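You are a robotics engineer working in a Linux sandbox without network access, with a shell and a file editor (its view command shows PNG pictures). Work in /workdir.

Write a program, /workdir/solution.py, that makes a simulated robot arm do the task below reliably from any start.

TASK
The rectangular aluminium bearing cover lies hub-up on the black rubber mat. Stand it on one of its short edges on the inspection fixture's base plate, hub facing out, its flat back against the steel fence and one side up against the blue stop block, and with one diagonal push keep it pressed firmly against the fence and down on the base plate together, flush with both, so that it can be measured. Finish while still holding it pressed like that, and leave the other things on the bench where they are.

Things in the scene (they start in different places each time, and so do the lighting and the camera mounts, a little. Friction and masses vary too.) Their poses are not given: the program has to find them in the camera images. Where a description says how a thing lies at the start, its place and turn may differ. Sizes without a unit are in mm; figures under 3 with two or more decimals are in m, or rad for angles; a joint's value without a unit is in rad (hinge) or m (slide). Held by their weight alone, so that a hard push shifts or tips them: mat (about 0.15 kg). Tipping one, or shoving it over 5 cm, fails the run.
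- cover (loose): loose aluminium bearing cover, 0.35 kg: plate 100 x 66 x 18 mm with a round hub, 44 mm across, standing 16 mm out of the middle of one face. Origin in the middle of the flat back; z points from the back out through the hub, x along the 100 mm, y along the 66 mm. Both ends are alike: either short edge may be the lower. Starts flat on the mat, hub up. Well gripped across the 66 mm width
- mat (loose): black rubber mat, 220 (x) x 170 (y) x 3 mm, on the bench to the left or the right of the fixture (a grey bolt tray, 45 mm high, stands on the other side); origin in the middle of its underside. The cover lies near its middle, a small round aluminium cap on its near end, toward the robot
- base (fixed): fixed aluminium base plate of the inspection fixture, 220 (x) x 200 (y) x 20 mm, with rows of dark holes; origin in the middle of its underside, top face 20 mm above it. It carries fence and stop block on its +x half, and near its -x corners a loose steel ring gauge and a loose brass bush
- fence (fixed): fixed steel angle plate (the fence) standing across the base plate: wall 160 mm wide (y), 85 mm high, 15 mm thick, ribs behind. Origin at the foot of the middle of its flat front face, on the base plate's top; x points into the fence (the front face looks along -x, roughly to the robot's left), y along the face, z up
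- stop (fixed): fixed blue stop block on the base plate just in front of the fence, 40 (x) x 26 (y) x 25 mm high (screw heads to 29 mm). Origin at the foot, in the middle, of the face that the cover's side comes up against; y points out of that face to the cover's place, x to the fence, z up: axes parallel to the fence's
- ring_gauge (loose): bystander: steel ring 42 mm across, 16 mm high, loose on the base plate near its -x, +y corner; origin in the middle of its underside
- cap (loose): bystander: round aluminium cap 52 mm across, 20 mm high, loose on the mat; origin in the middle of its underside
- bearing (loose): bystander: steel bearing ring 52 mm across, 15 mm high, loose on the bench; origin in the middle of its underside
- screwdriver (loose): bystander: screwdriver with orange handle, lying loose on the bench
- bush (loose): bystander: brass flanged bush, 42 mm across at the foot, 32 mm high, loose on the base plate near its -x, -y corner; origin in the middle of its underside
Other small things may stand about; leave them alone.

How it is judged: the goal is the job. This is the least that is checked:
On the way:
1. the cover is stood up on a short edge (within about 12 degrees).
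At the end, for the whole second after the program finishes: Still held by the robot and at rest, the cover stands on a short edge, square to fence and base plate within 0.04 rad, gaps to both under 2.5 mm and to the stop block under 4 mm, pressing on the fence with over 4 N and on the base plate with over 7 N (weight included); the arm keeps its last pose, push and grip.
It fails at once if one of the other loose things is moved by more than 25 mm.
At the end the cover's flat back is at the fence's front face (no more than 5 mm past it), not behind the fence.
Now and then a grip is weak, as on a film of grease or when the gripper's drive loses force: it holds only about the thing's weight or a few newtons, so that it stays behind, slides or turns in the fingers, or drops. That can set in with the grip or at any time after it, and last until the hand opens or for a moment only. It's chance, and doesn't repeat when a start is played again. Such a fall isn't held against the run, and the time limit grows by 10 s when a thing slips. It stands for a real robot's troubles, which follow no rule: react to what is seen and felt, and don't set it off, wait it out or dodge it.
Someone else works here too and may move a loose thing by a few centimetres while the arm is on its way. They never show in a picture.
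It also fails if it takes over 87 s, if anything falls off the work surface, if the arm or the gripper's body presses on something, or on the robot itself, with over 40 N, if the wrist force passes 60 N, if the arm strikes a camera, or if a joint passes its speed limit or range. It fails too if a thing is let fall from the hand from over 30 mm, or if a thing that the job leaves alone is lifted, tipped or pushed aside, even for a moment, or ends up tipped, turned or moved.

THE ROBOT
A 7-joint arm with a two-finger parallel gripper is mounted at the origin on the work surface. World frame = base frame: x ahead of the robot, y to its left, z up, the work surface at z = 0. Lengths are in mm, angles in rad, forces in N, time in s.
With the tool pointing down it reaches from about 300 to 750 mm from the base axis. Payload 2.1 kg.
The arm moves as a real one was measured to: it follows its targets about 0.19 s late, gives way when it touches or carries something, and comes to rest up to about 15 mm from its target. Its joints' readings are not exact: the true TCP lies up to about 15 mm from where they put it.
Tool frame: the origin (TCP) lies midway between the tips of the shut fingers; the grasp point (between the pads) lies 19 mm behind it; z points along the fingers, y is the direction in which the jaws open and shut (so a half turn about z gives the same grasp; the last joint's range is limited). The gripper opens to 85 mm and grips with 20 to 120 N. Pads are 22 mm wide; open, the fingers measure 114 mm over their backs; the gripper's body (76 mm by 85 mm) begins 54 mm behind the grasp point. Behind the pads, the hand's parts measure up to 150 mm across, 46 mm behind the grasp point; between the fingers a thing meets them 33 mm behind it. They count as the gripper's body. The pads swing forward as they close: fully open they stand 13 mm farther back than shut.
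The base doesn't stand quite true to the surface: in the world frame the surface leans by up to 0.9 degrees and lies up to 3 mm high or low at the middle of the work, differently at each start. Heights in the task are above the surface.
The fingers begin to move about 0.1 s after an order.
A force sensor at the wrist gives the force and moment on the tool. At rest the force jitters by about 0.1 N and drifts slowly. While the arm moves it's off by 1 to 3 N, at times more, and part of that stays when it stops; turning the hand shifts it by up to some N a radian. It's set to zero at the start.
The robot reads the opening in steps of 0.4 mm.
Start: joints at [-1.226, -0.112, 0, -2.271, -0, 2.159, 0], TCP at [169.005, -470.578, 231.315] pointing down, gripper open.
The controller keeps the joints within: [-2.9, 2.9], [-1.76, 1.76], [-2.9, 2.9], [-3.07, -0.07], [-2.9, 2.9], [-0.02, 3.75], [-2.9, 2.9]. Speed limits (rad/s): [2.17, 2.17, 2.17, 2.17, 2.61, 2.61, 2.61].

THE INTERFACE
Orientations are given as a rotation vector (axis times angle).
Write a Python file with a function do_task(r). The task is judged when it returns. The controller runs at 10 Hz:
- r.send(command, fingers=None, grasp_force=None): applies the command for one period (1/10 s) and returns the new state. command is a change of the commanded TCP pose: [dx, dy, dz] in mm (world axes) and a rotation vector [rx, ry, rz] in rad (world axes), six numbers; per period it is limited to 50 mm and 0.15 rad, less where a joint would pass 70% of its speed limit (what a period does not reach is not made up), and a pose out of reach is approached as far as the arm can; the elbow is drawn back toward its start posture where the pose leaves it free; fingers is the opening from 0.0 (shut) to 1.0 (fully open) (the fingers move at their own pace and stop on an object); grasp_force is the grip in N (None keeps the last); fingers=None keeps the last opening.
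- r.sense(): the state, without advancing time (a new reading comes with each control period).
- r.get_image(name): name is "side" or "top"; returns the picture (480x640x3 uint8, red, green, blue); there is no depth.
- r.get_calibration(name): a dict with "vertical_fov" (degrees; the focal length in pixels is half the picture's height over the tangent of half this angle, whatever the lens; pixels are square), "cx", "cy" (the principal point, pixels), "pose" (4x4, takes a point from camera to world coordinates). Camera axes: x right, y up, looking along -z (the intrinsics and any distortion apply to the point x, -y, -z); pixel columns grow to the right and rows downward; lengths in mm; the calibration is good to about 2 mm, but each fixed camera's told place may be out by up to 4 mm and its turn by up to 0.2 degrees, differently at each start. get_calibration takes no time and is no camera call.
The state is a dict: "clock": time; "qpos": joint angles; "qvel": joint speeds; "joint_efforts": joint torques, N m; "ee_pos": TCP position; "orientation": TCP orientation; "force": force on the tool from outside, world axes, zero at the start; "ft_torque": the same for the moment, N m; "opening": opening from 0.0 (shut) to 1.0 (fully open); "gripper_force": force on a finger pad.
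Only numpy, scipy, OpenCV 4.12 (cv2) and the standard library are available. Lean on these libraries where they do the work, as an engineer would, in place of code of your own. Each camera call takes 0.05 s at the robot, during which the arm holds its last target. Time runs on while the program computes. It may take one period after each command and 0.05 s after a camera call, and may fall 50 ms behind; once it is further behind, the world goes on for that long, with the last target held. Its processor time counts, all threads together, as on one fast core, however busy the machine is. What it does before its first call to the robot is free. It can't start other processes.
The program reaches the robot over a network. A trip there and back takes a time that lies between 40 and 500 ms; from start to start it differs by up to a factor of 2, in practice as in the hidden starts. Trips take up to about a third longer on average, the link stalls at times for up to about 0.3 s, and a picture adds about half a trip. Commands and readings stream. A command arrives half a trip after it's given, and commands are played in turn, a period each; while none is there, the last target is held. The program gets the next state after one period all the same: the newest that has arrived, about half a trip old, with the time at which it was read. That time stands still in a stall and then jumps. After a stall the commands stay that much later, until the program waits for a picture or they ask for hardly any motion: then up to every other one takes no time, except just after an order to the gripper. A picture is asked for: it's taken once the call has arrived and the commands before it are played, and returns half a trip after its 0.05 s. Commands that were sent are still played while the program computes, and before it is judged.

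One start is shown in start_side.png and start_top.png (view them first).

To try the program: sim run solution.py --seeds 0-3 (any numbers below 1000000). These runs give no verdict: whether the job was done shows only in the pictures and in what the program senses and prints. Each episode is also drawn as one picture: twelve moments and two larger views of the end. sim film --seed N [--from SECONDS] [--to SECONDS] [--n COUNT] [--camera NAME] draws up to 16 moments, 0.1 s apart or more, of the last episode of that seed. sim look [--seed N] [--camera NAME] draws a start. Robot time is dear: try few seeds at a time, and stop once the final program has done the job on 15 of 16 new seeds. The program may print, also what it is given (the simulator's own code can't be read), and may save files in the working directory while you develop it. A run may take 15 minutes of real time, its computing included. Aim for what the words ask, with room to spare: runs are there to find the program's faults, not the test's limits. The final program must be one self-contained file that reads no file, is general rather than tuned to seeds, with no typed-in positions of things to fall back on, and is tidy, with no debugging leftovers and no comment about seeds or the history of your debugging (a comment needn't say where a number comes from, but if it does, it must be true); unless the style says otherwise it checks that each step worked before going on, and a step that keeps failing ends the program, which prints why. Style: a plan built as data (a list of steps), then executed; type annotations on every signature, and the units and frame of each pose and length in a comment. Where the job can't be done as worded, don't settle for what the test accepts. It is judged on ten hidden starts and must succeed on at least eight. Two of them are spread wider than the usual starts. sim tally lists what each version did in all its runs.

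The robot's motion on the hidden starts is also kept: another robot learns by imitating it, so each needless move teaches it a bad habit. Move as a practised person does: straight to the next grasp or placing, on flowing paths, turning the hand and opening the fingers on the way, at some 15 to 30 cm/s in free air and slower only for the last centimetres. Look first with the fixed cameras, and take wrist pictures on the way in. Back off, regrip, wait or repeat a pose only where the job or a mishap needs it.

View /workdir/start_side.png

View /workdir/start_top.png

```bash
cd /workdir; ls -la; sim --help; sim run --help; sim look --help; sim film --help; nproc; python3 -c "import scipy,cv2,numpy;print(scipy.__version__,cv2.__version__,numpy.__version__)"; python3 -c "import matplotlib"
```

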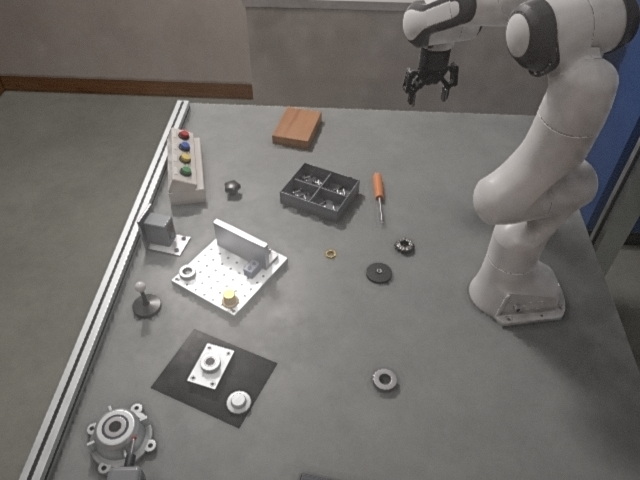

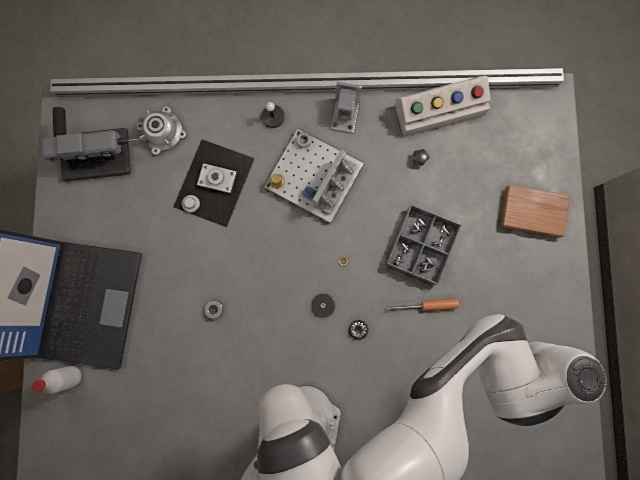

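```text
total 776
drwxr-xr-x  3 agent agent   4096 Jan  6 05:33 .
drwxr-xr-x 23 root  root    4096 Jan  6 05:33 ..
drwxr-xr-x  2 agent agent   4096 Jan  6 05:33 pics
-rw-r--r--  1 agent agent 383850 Jan  1  1970 start_side.png
-rw-r--r--  1 agent agent 394434 Jan  1  1970 start_top.png
usage: sim [-h] {run,look,film,tally} ...

positional arguments:
  {run,look,film,tally}

options:
  -h, --help            show this help message and exit
usage: sim run [-h] [--seeds SEEDS] [--film] program

positional arguments:
  program

options:
  -h, --help     show this help message and exit
  --seeds SEEDS
  --film
usage: sim look [-h] [--seed SEED] [--camera CAMERA]

options:
  -h, --help       show this help message and exit
  --seed SEED
  --camera CAMERA
usage: sim film [-h] [--seed SEED] [--from START] [--to STOP] [--n N]
                [--camera CAMERA]

options:
  -h, --help       show this help message and exit
  --seed SEED
  --from START
  --to STOP
  --n N
  --camera CAMERA
4
1.16.1 4.12.0 2.3.5
Traceback (most recent call last):
  File "<string>", line 1, in <module>
    import matplotlib
ModuleNotFoundError: No module named 'matplotlib'
```

```bash
cd /workdir; mkdir -p data; cat > probe.py <<'E'
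import numpy as np, cv2, pickle, os, time
def do_task(r):
    s=r.sense()
    d={'s':s}
    for n in ('top','side'):
        d[n]=r.get_image(n); d['c'+n]=r.get_calibration(n)
        print(n,d['c'+n], r.sense()['clock'])
    print(s)
    k=len(os.listdir('data'))
    pickle.dump(d,open('data/p_%d.pkl'%(time.time_ns()),'wb'))
E
sim run probe.py --seeds 0-1; ls data pics; sim look --seed 2; sim tally
```

```text
seed 0: ran (2.09 s)
  peaks (forces smoothed over 0.04 s; joint_speed as a share of its limit): {'wrist_N': 0.06, 'joint_speed': 0.0}
  printed:
    top {'vertical_fov': 53.44345074005113, 'cx': 317.23377610876213, 'cy': 243.59112470690602, 'pose': array([[-5.89807635e-03,  9.88650146e-01, -1.50120289e-01,
             2.78613381e+02],
           [-9.99959647e-01, -6.84838459e-03, -5.81412475e-03,
            -7.47170606e+01],
           [-6.77621676e-03,  1.50079939e-01,  9.88650644e-01,
             1.33299915e+03],
           [ 0.00000000e+00,  0.00000000e+00,  0.00000000e+00,
             1.00000000e+00]])} 0.2667
    side {'vertical_fov': 45.56408934837789, 'cx': 314.43622841386946, 'cy': 247.31425423432162, 'pose': array([[-9.92792231e-01,  9.67240927e-02, -7.07674831e-02,
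             3.74845479e+02],
           [-1.19153516e-01, -7.33110631e-01,  6.69590354e-01,
             8.82044846e+02],
           [ 1.28851253e-02,  6.73196296e-01,  7.39351554e-01,
             1.09378301e+03],
           [ 0.00000000e+00,  0.00000000e+00,  0.00000000e+00,
             1.00000000e+00]])} 0.6667
    {'clock': 0.0, 'qpos': array([-1.22602677e+00, -1.12449071e-01,  5.11832479e-05, -2.27229597e+00,
           -1.06546146e-07,  2.15904356e+00,  5.05086995e-05]), 'qvel': array([-1.23946314e-03, -7.71414618e-04, -5.49121408e-04, -6.35795489e-05,
            6.24653463e-04,  2.18638922e-03,  1.64219200e-04]), 'joint_efforts': array([ -0.08308018, -26.00894178,  -0.18748146,  22.57357347,
             0.58034336,   2.46791857,   0.06577   ]), 'ee_pos': array([ 168.8149097 , -470.01602402,  231.04769424]), 'orientation': array([-2.56919140e+00,  1.80720371e+00,  1.03727512e-03]), 'force': array([0., 0., 0.]), 'ft_torque': array([-0.00324441, -0.00209861, -0.00488011]), 'gripper_force': 0.0, 'opening': 1.001592505854801}
seed 1: ran (2.23 s)
  peaks (forces smoothed over 0.04 s; joint_speed as a share of its limit): {'wrist_N': 0.09, 'joint_speed': 0.0}
  printed:
    top {'vertical_fov': 53.44345074005113, 'cx': 317.23377610876213, 'cy': 243.59112470690602, 'pose': array([[-2.00489880e-02,  9.89160628e-01, -1.45462329e-01,
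             2.80062358e+02],
           [-9.99796914e-01, -2.01327697e-02,  8.96267835e-04,
            -5.26564180e+01],
           [-2.04200672e-03,  1.45450757e-01,  9.89363385e-01,
             1.35533498e+03],
           [ 0.00000000e+00,  0.00000000e+00,  0.00000000e+00,
             1.00000000e+00]])} 0.3333
    side {'vertical_fov': 45.56408934837789, 'cx': 314.43622841386946, 'cy': 247.31425423432162, 'pose': array([[-9.96372695e-01,  6.10731642e-02, -5.92580842e-02,
             3.87708215e+02],
           [-8.50600643e-02, -7.35217145e-01,  6.72473446e-01,
             9.06583025e+02],
           [-2.49747831e-03,  6.75074676e-01,  7.37745175e-01,
             1.09754471e+03],
           [ 0.00000000e+00,  0.00000000e+00,  0.00000000e+00,
             1.00000000e+00]])} 0.7417
    {'clock': 0.0, 'qpos': array([-1.22599445e+00, -1.12420950e-01,  6.10283681e-06, -2.27233157e+00,
            8.99120930e-06,  2.15912733e+00, -1.35532218e-05]), 'qvel': array([-1.12911123e-03, -9.48708970e-05,  1.34290950e-03,  8.40160114e-04,
            1.01530803e-03,  9.13923943e-04,  6.47115182e-04]), 'joint_efforts': array([  0.30805225, -26.10699975,   0.24204449,  22.54975112,
             0.59428974,   2.46272412,   0.06431045]), 'ee_pos': array([ 168.81296329, -470.02255543,  231.02487958]), 'orientation': array([-2.56923442e+00,  1.80714462e+00,  1.00008609e-03]), 'force': array([0., 0., 0.]), 'ft_torque': array([ 0.00481575, -0.01101821,  0.00325985]), 'gripper_force': 0.0, 'opening': 1.001592505854801}
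2 run
data:
p_1799213650188095485.pkl
p_1799213650219913882.pkl

pics:
picture: /workdir/pics/look_1.png
version 1, probe.py: 2 runs, on seeds 0-1; peak wrist force 0 N, highest fall 0 mm, largest shift of a thing to be left alone 0 mm
The program as it stands hasn't run.
```

```bash
cd /workdir; sed -i '/print/d' probe.py; for s in 2 3 4 5 6 7 8 9 10 11; do sim run probe.py --seeds $s >/dev/null; done; ls data pics
cat > mont.py <<'E'
import pickle,glob,cv2,numpy as np
fs=sorted(glob.glob('data/p_*.pkl'))
for n in('top','side'):
    ims=[pickle.load(open(f,'rb'))[n][...,::-1] for f in fs]
    cv2.imwrite(f'm_{n}.png',np.vstack([np.hstack(ims[i:i+3]) for i in range(0,12,3)]))
E
python3 mont.py
```

View /workdir/m_top.png

View /workdir/m_side.png

```text
data:
p_1799213650188095485.pkl
p_1799213650219913882.pkl
p_1799213663014244095.pkl
p_1799213667333460284.pkl
p_1799213671486339718.pkl
p_1799213675627320066.pkl
p_1799213679917760628.pkl
p_1799213684644802338.pkl
p_1799213689152167859.pkl
p_1799213693168440808.pkl
p_1799213697630800113.pkl
p_1799213701453796784.pkl

pics:
look_1.png
```

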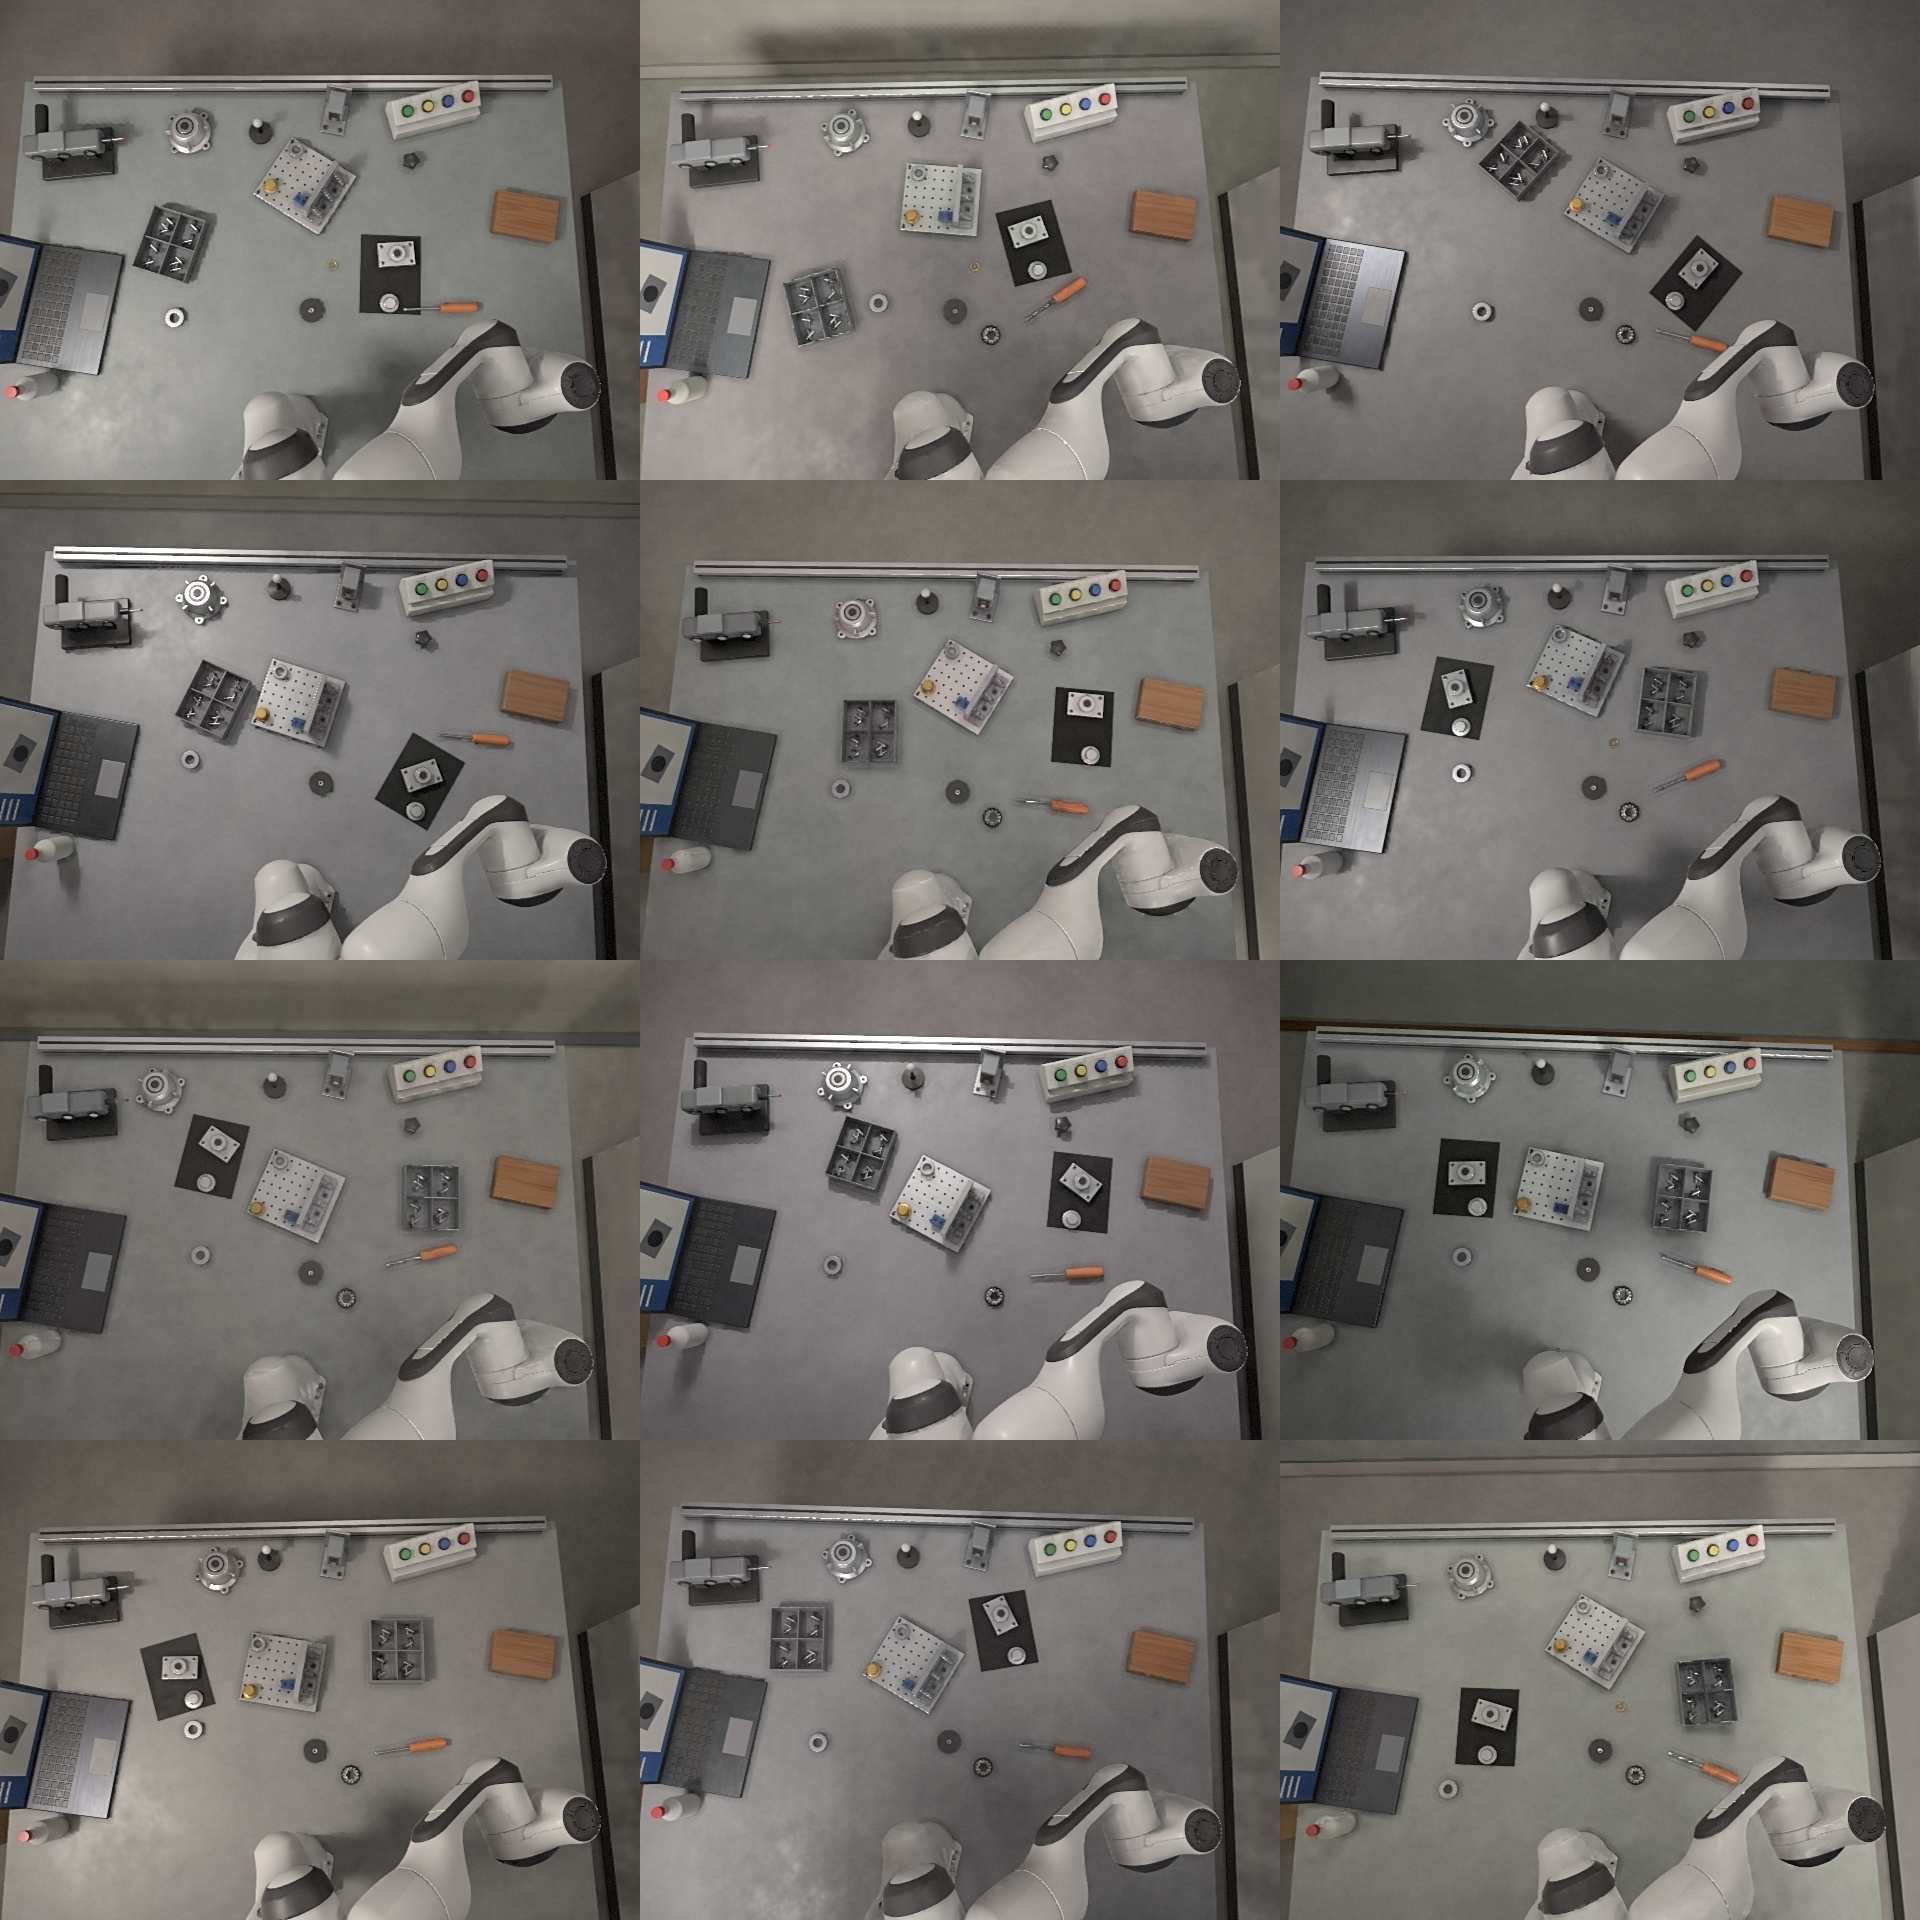

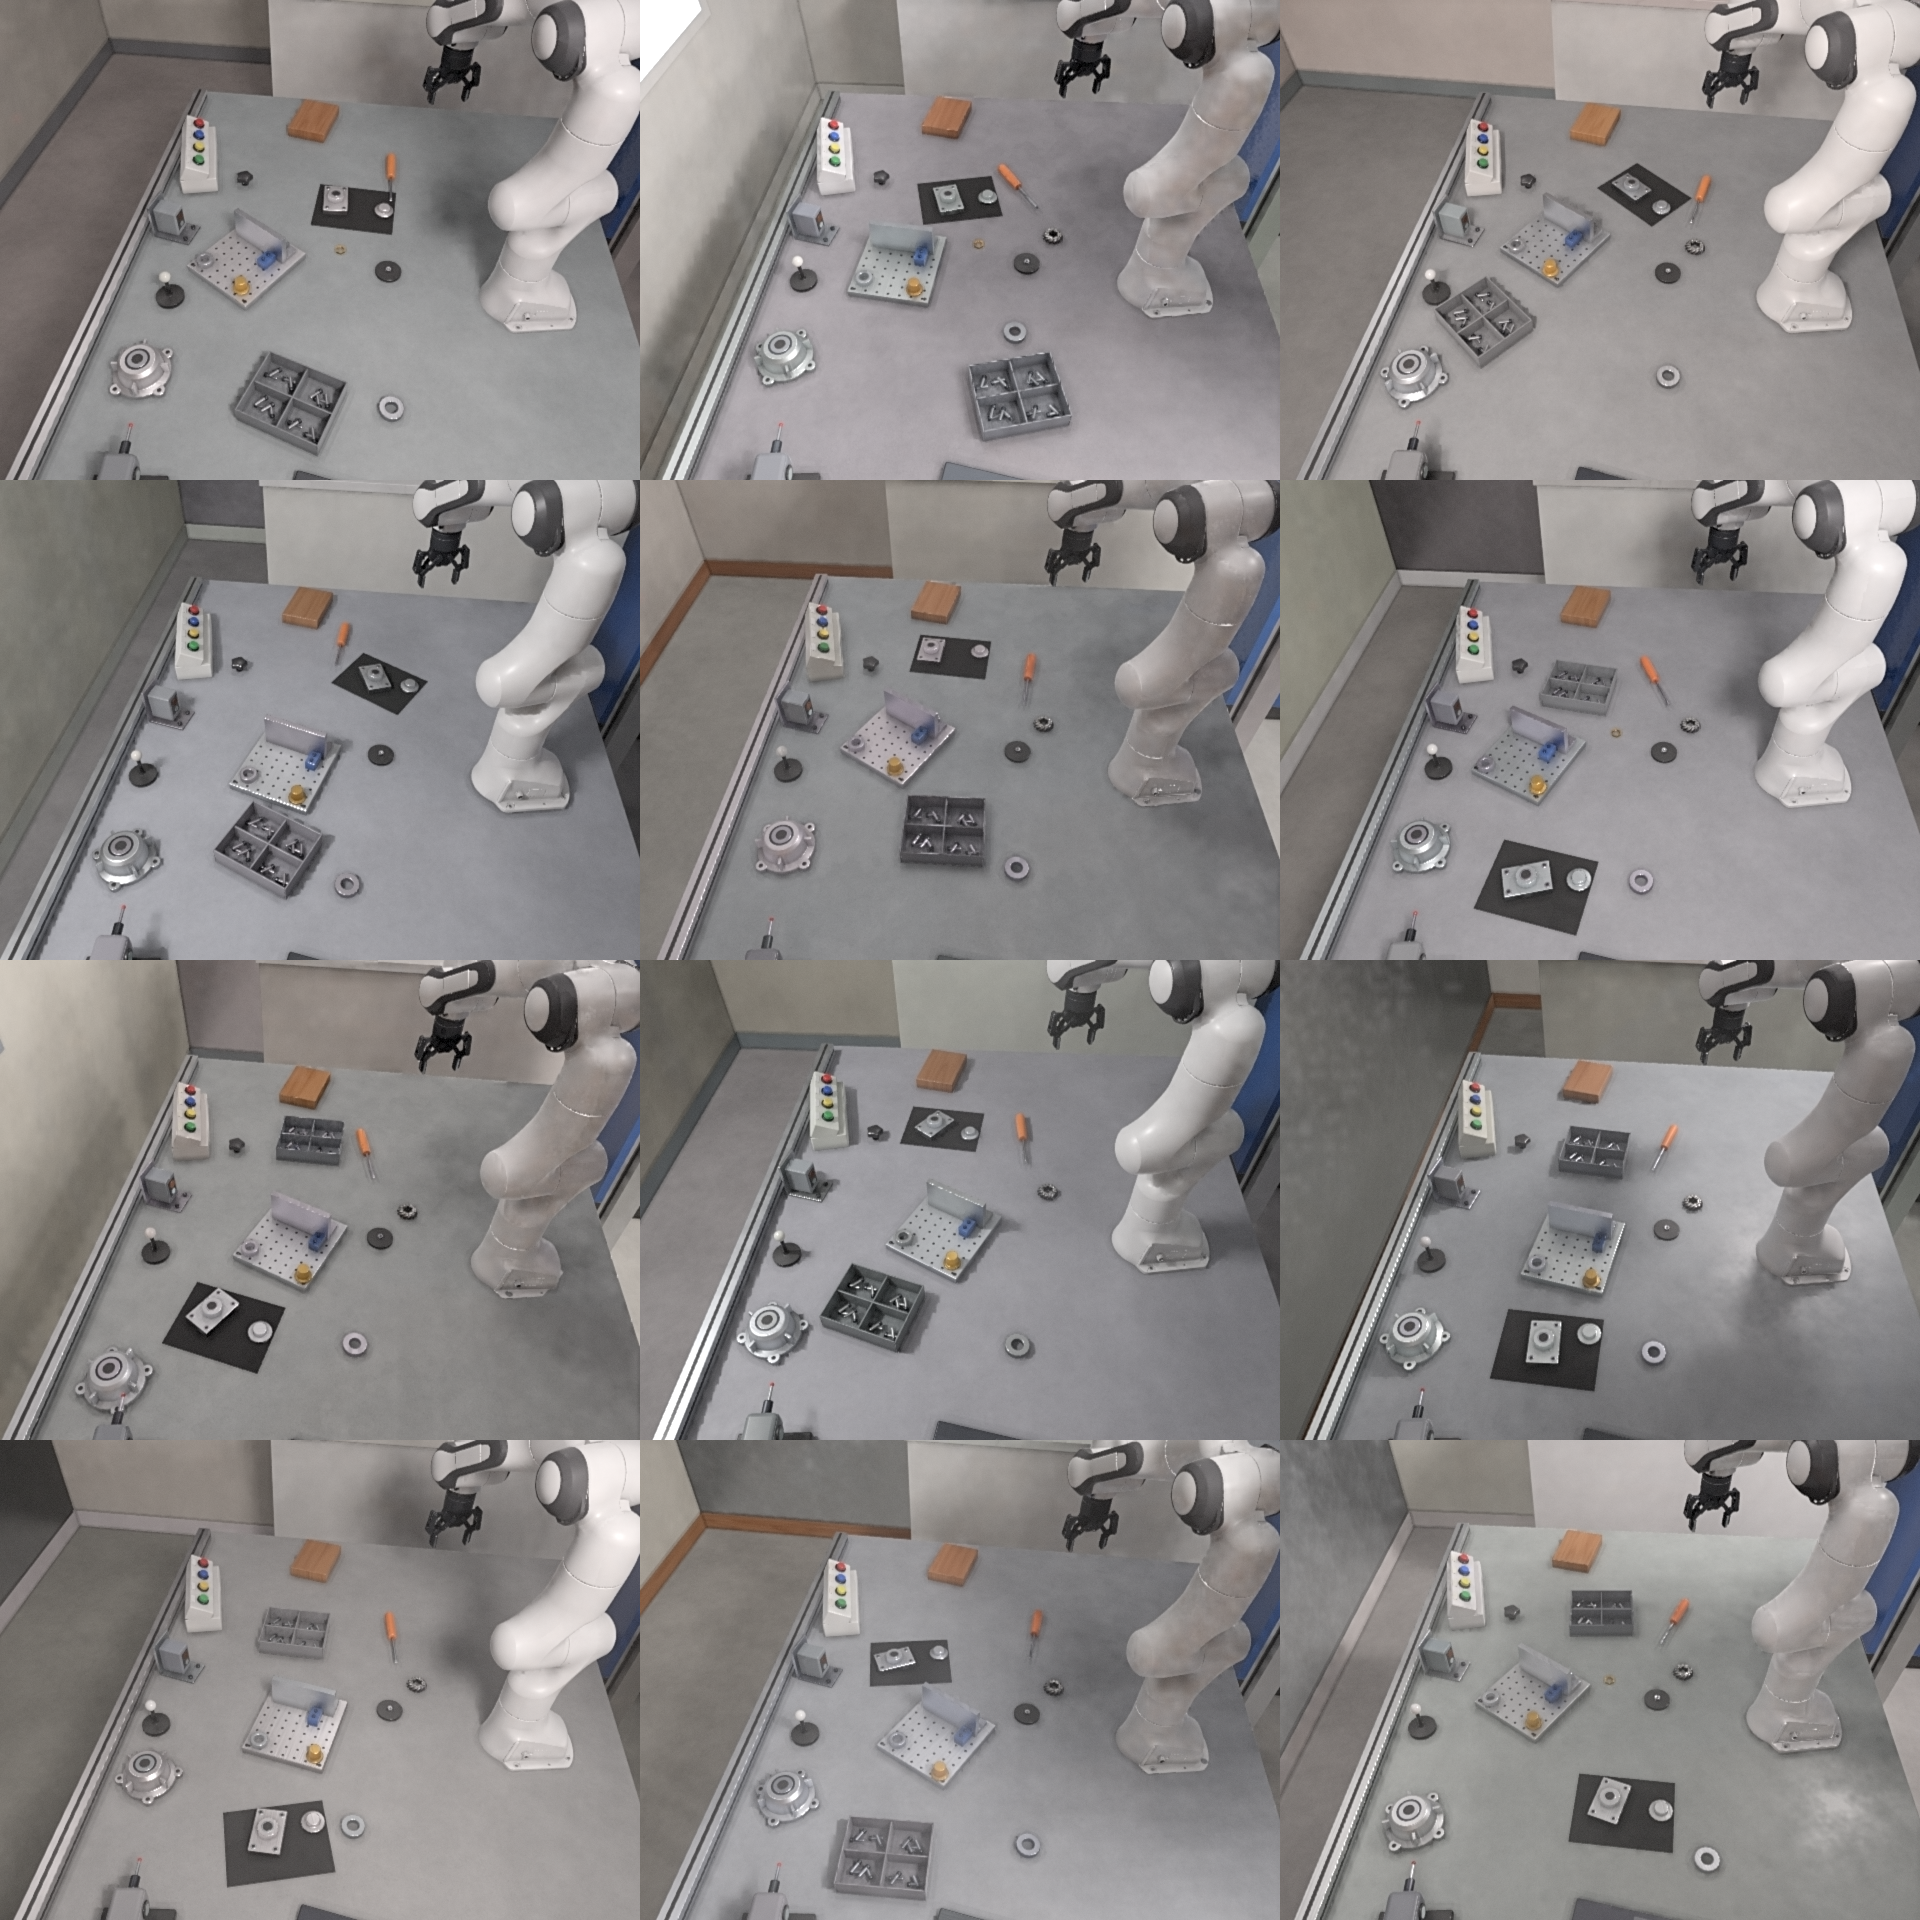

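```bash
cd /workdir; cat > ut.py <<'E'
import pickle,glob,cv2,numpy as np
D=[pickle.load(open(f,'rb')) for f in sorted(glob.glob('data/p_*.pkl'))]
def proj(c,P):
    P=np.asarray(P,float);T=c['pose'];q=(P-T[:3,3])@T[:3,:3];f=240/np.tan(np.radians(c['vertical_fov'])/2)
    return np.stack([c['cx']+f*q[...,0]/-q[...,2],c['cy']-f*q[...,1]/-q[...,2]],-1)
def back(c,uv,z):
    T=c['pose'];f=240/np.tan(np.radians(c['vertical_fov'])/2)
    d=T[:3,:3]@np.array([(uv[0]-c['cx'])/f,-(uv[1]-c['cy'])/f,-1]);return T[:3,3]+d*(z-T[2,3])/d[2]
def rect(im,c,ctr,z,half=160,res=.5):
    g=np.arange(-half,half,res);Y,X=np.meshgrid(-g,-g)
    uv=proj(c,np.stack([X+ctr[0],Y+ctr[1],np.full_like(X,z)],-1)).astype('f4')
    return cv2.remap(im,uv[...,0],uv[...,1],cv2.INTER_CUBIC)
E
python3 - <<'E'
from ut import *
rows=[]
for i,uv in ((1,(301,200)),(7,(301,243))):
    d=D[i];c=back(d['ctop'],uv,20);print(c)
    p=proj(d['cside'],c).astype(int)
    rows.append(np.hstack([rect(d['top'],d['ctop'],c,20),rect(d['side'],d['cside'],c,20),cv2.resize(d['side'][p[1]-70:p[1]+58,p[0]-64:p[0]+64],(640,640),interpolation=cv2.INTER_CUBIC)]))
d=D[5];c=back(d['ctop'],(177,215),20);print(c);p=proj(d['cside'],c).astype(int)
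rows.append(np.hstack([rect(d['top'],d['ctop'],c,21),rect(d['side'],d['cside'],c,21),cv2.resize(d['side'][0:128,384:512],(640,640),interpolation=cv2.INTER_CUBIC)]))
cv2.imwrite('z.png',np.vstack(rows)[...,::-1])
E
```

View /workdir/z.png

```text
[603.76043899  -9.82169773  20.        ]
[474.50046842   2.70167892  20.        ]
[555.24231164 332.03033283  20.        ]
```

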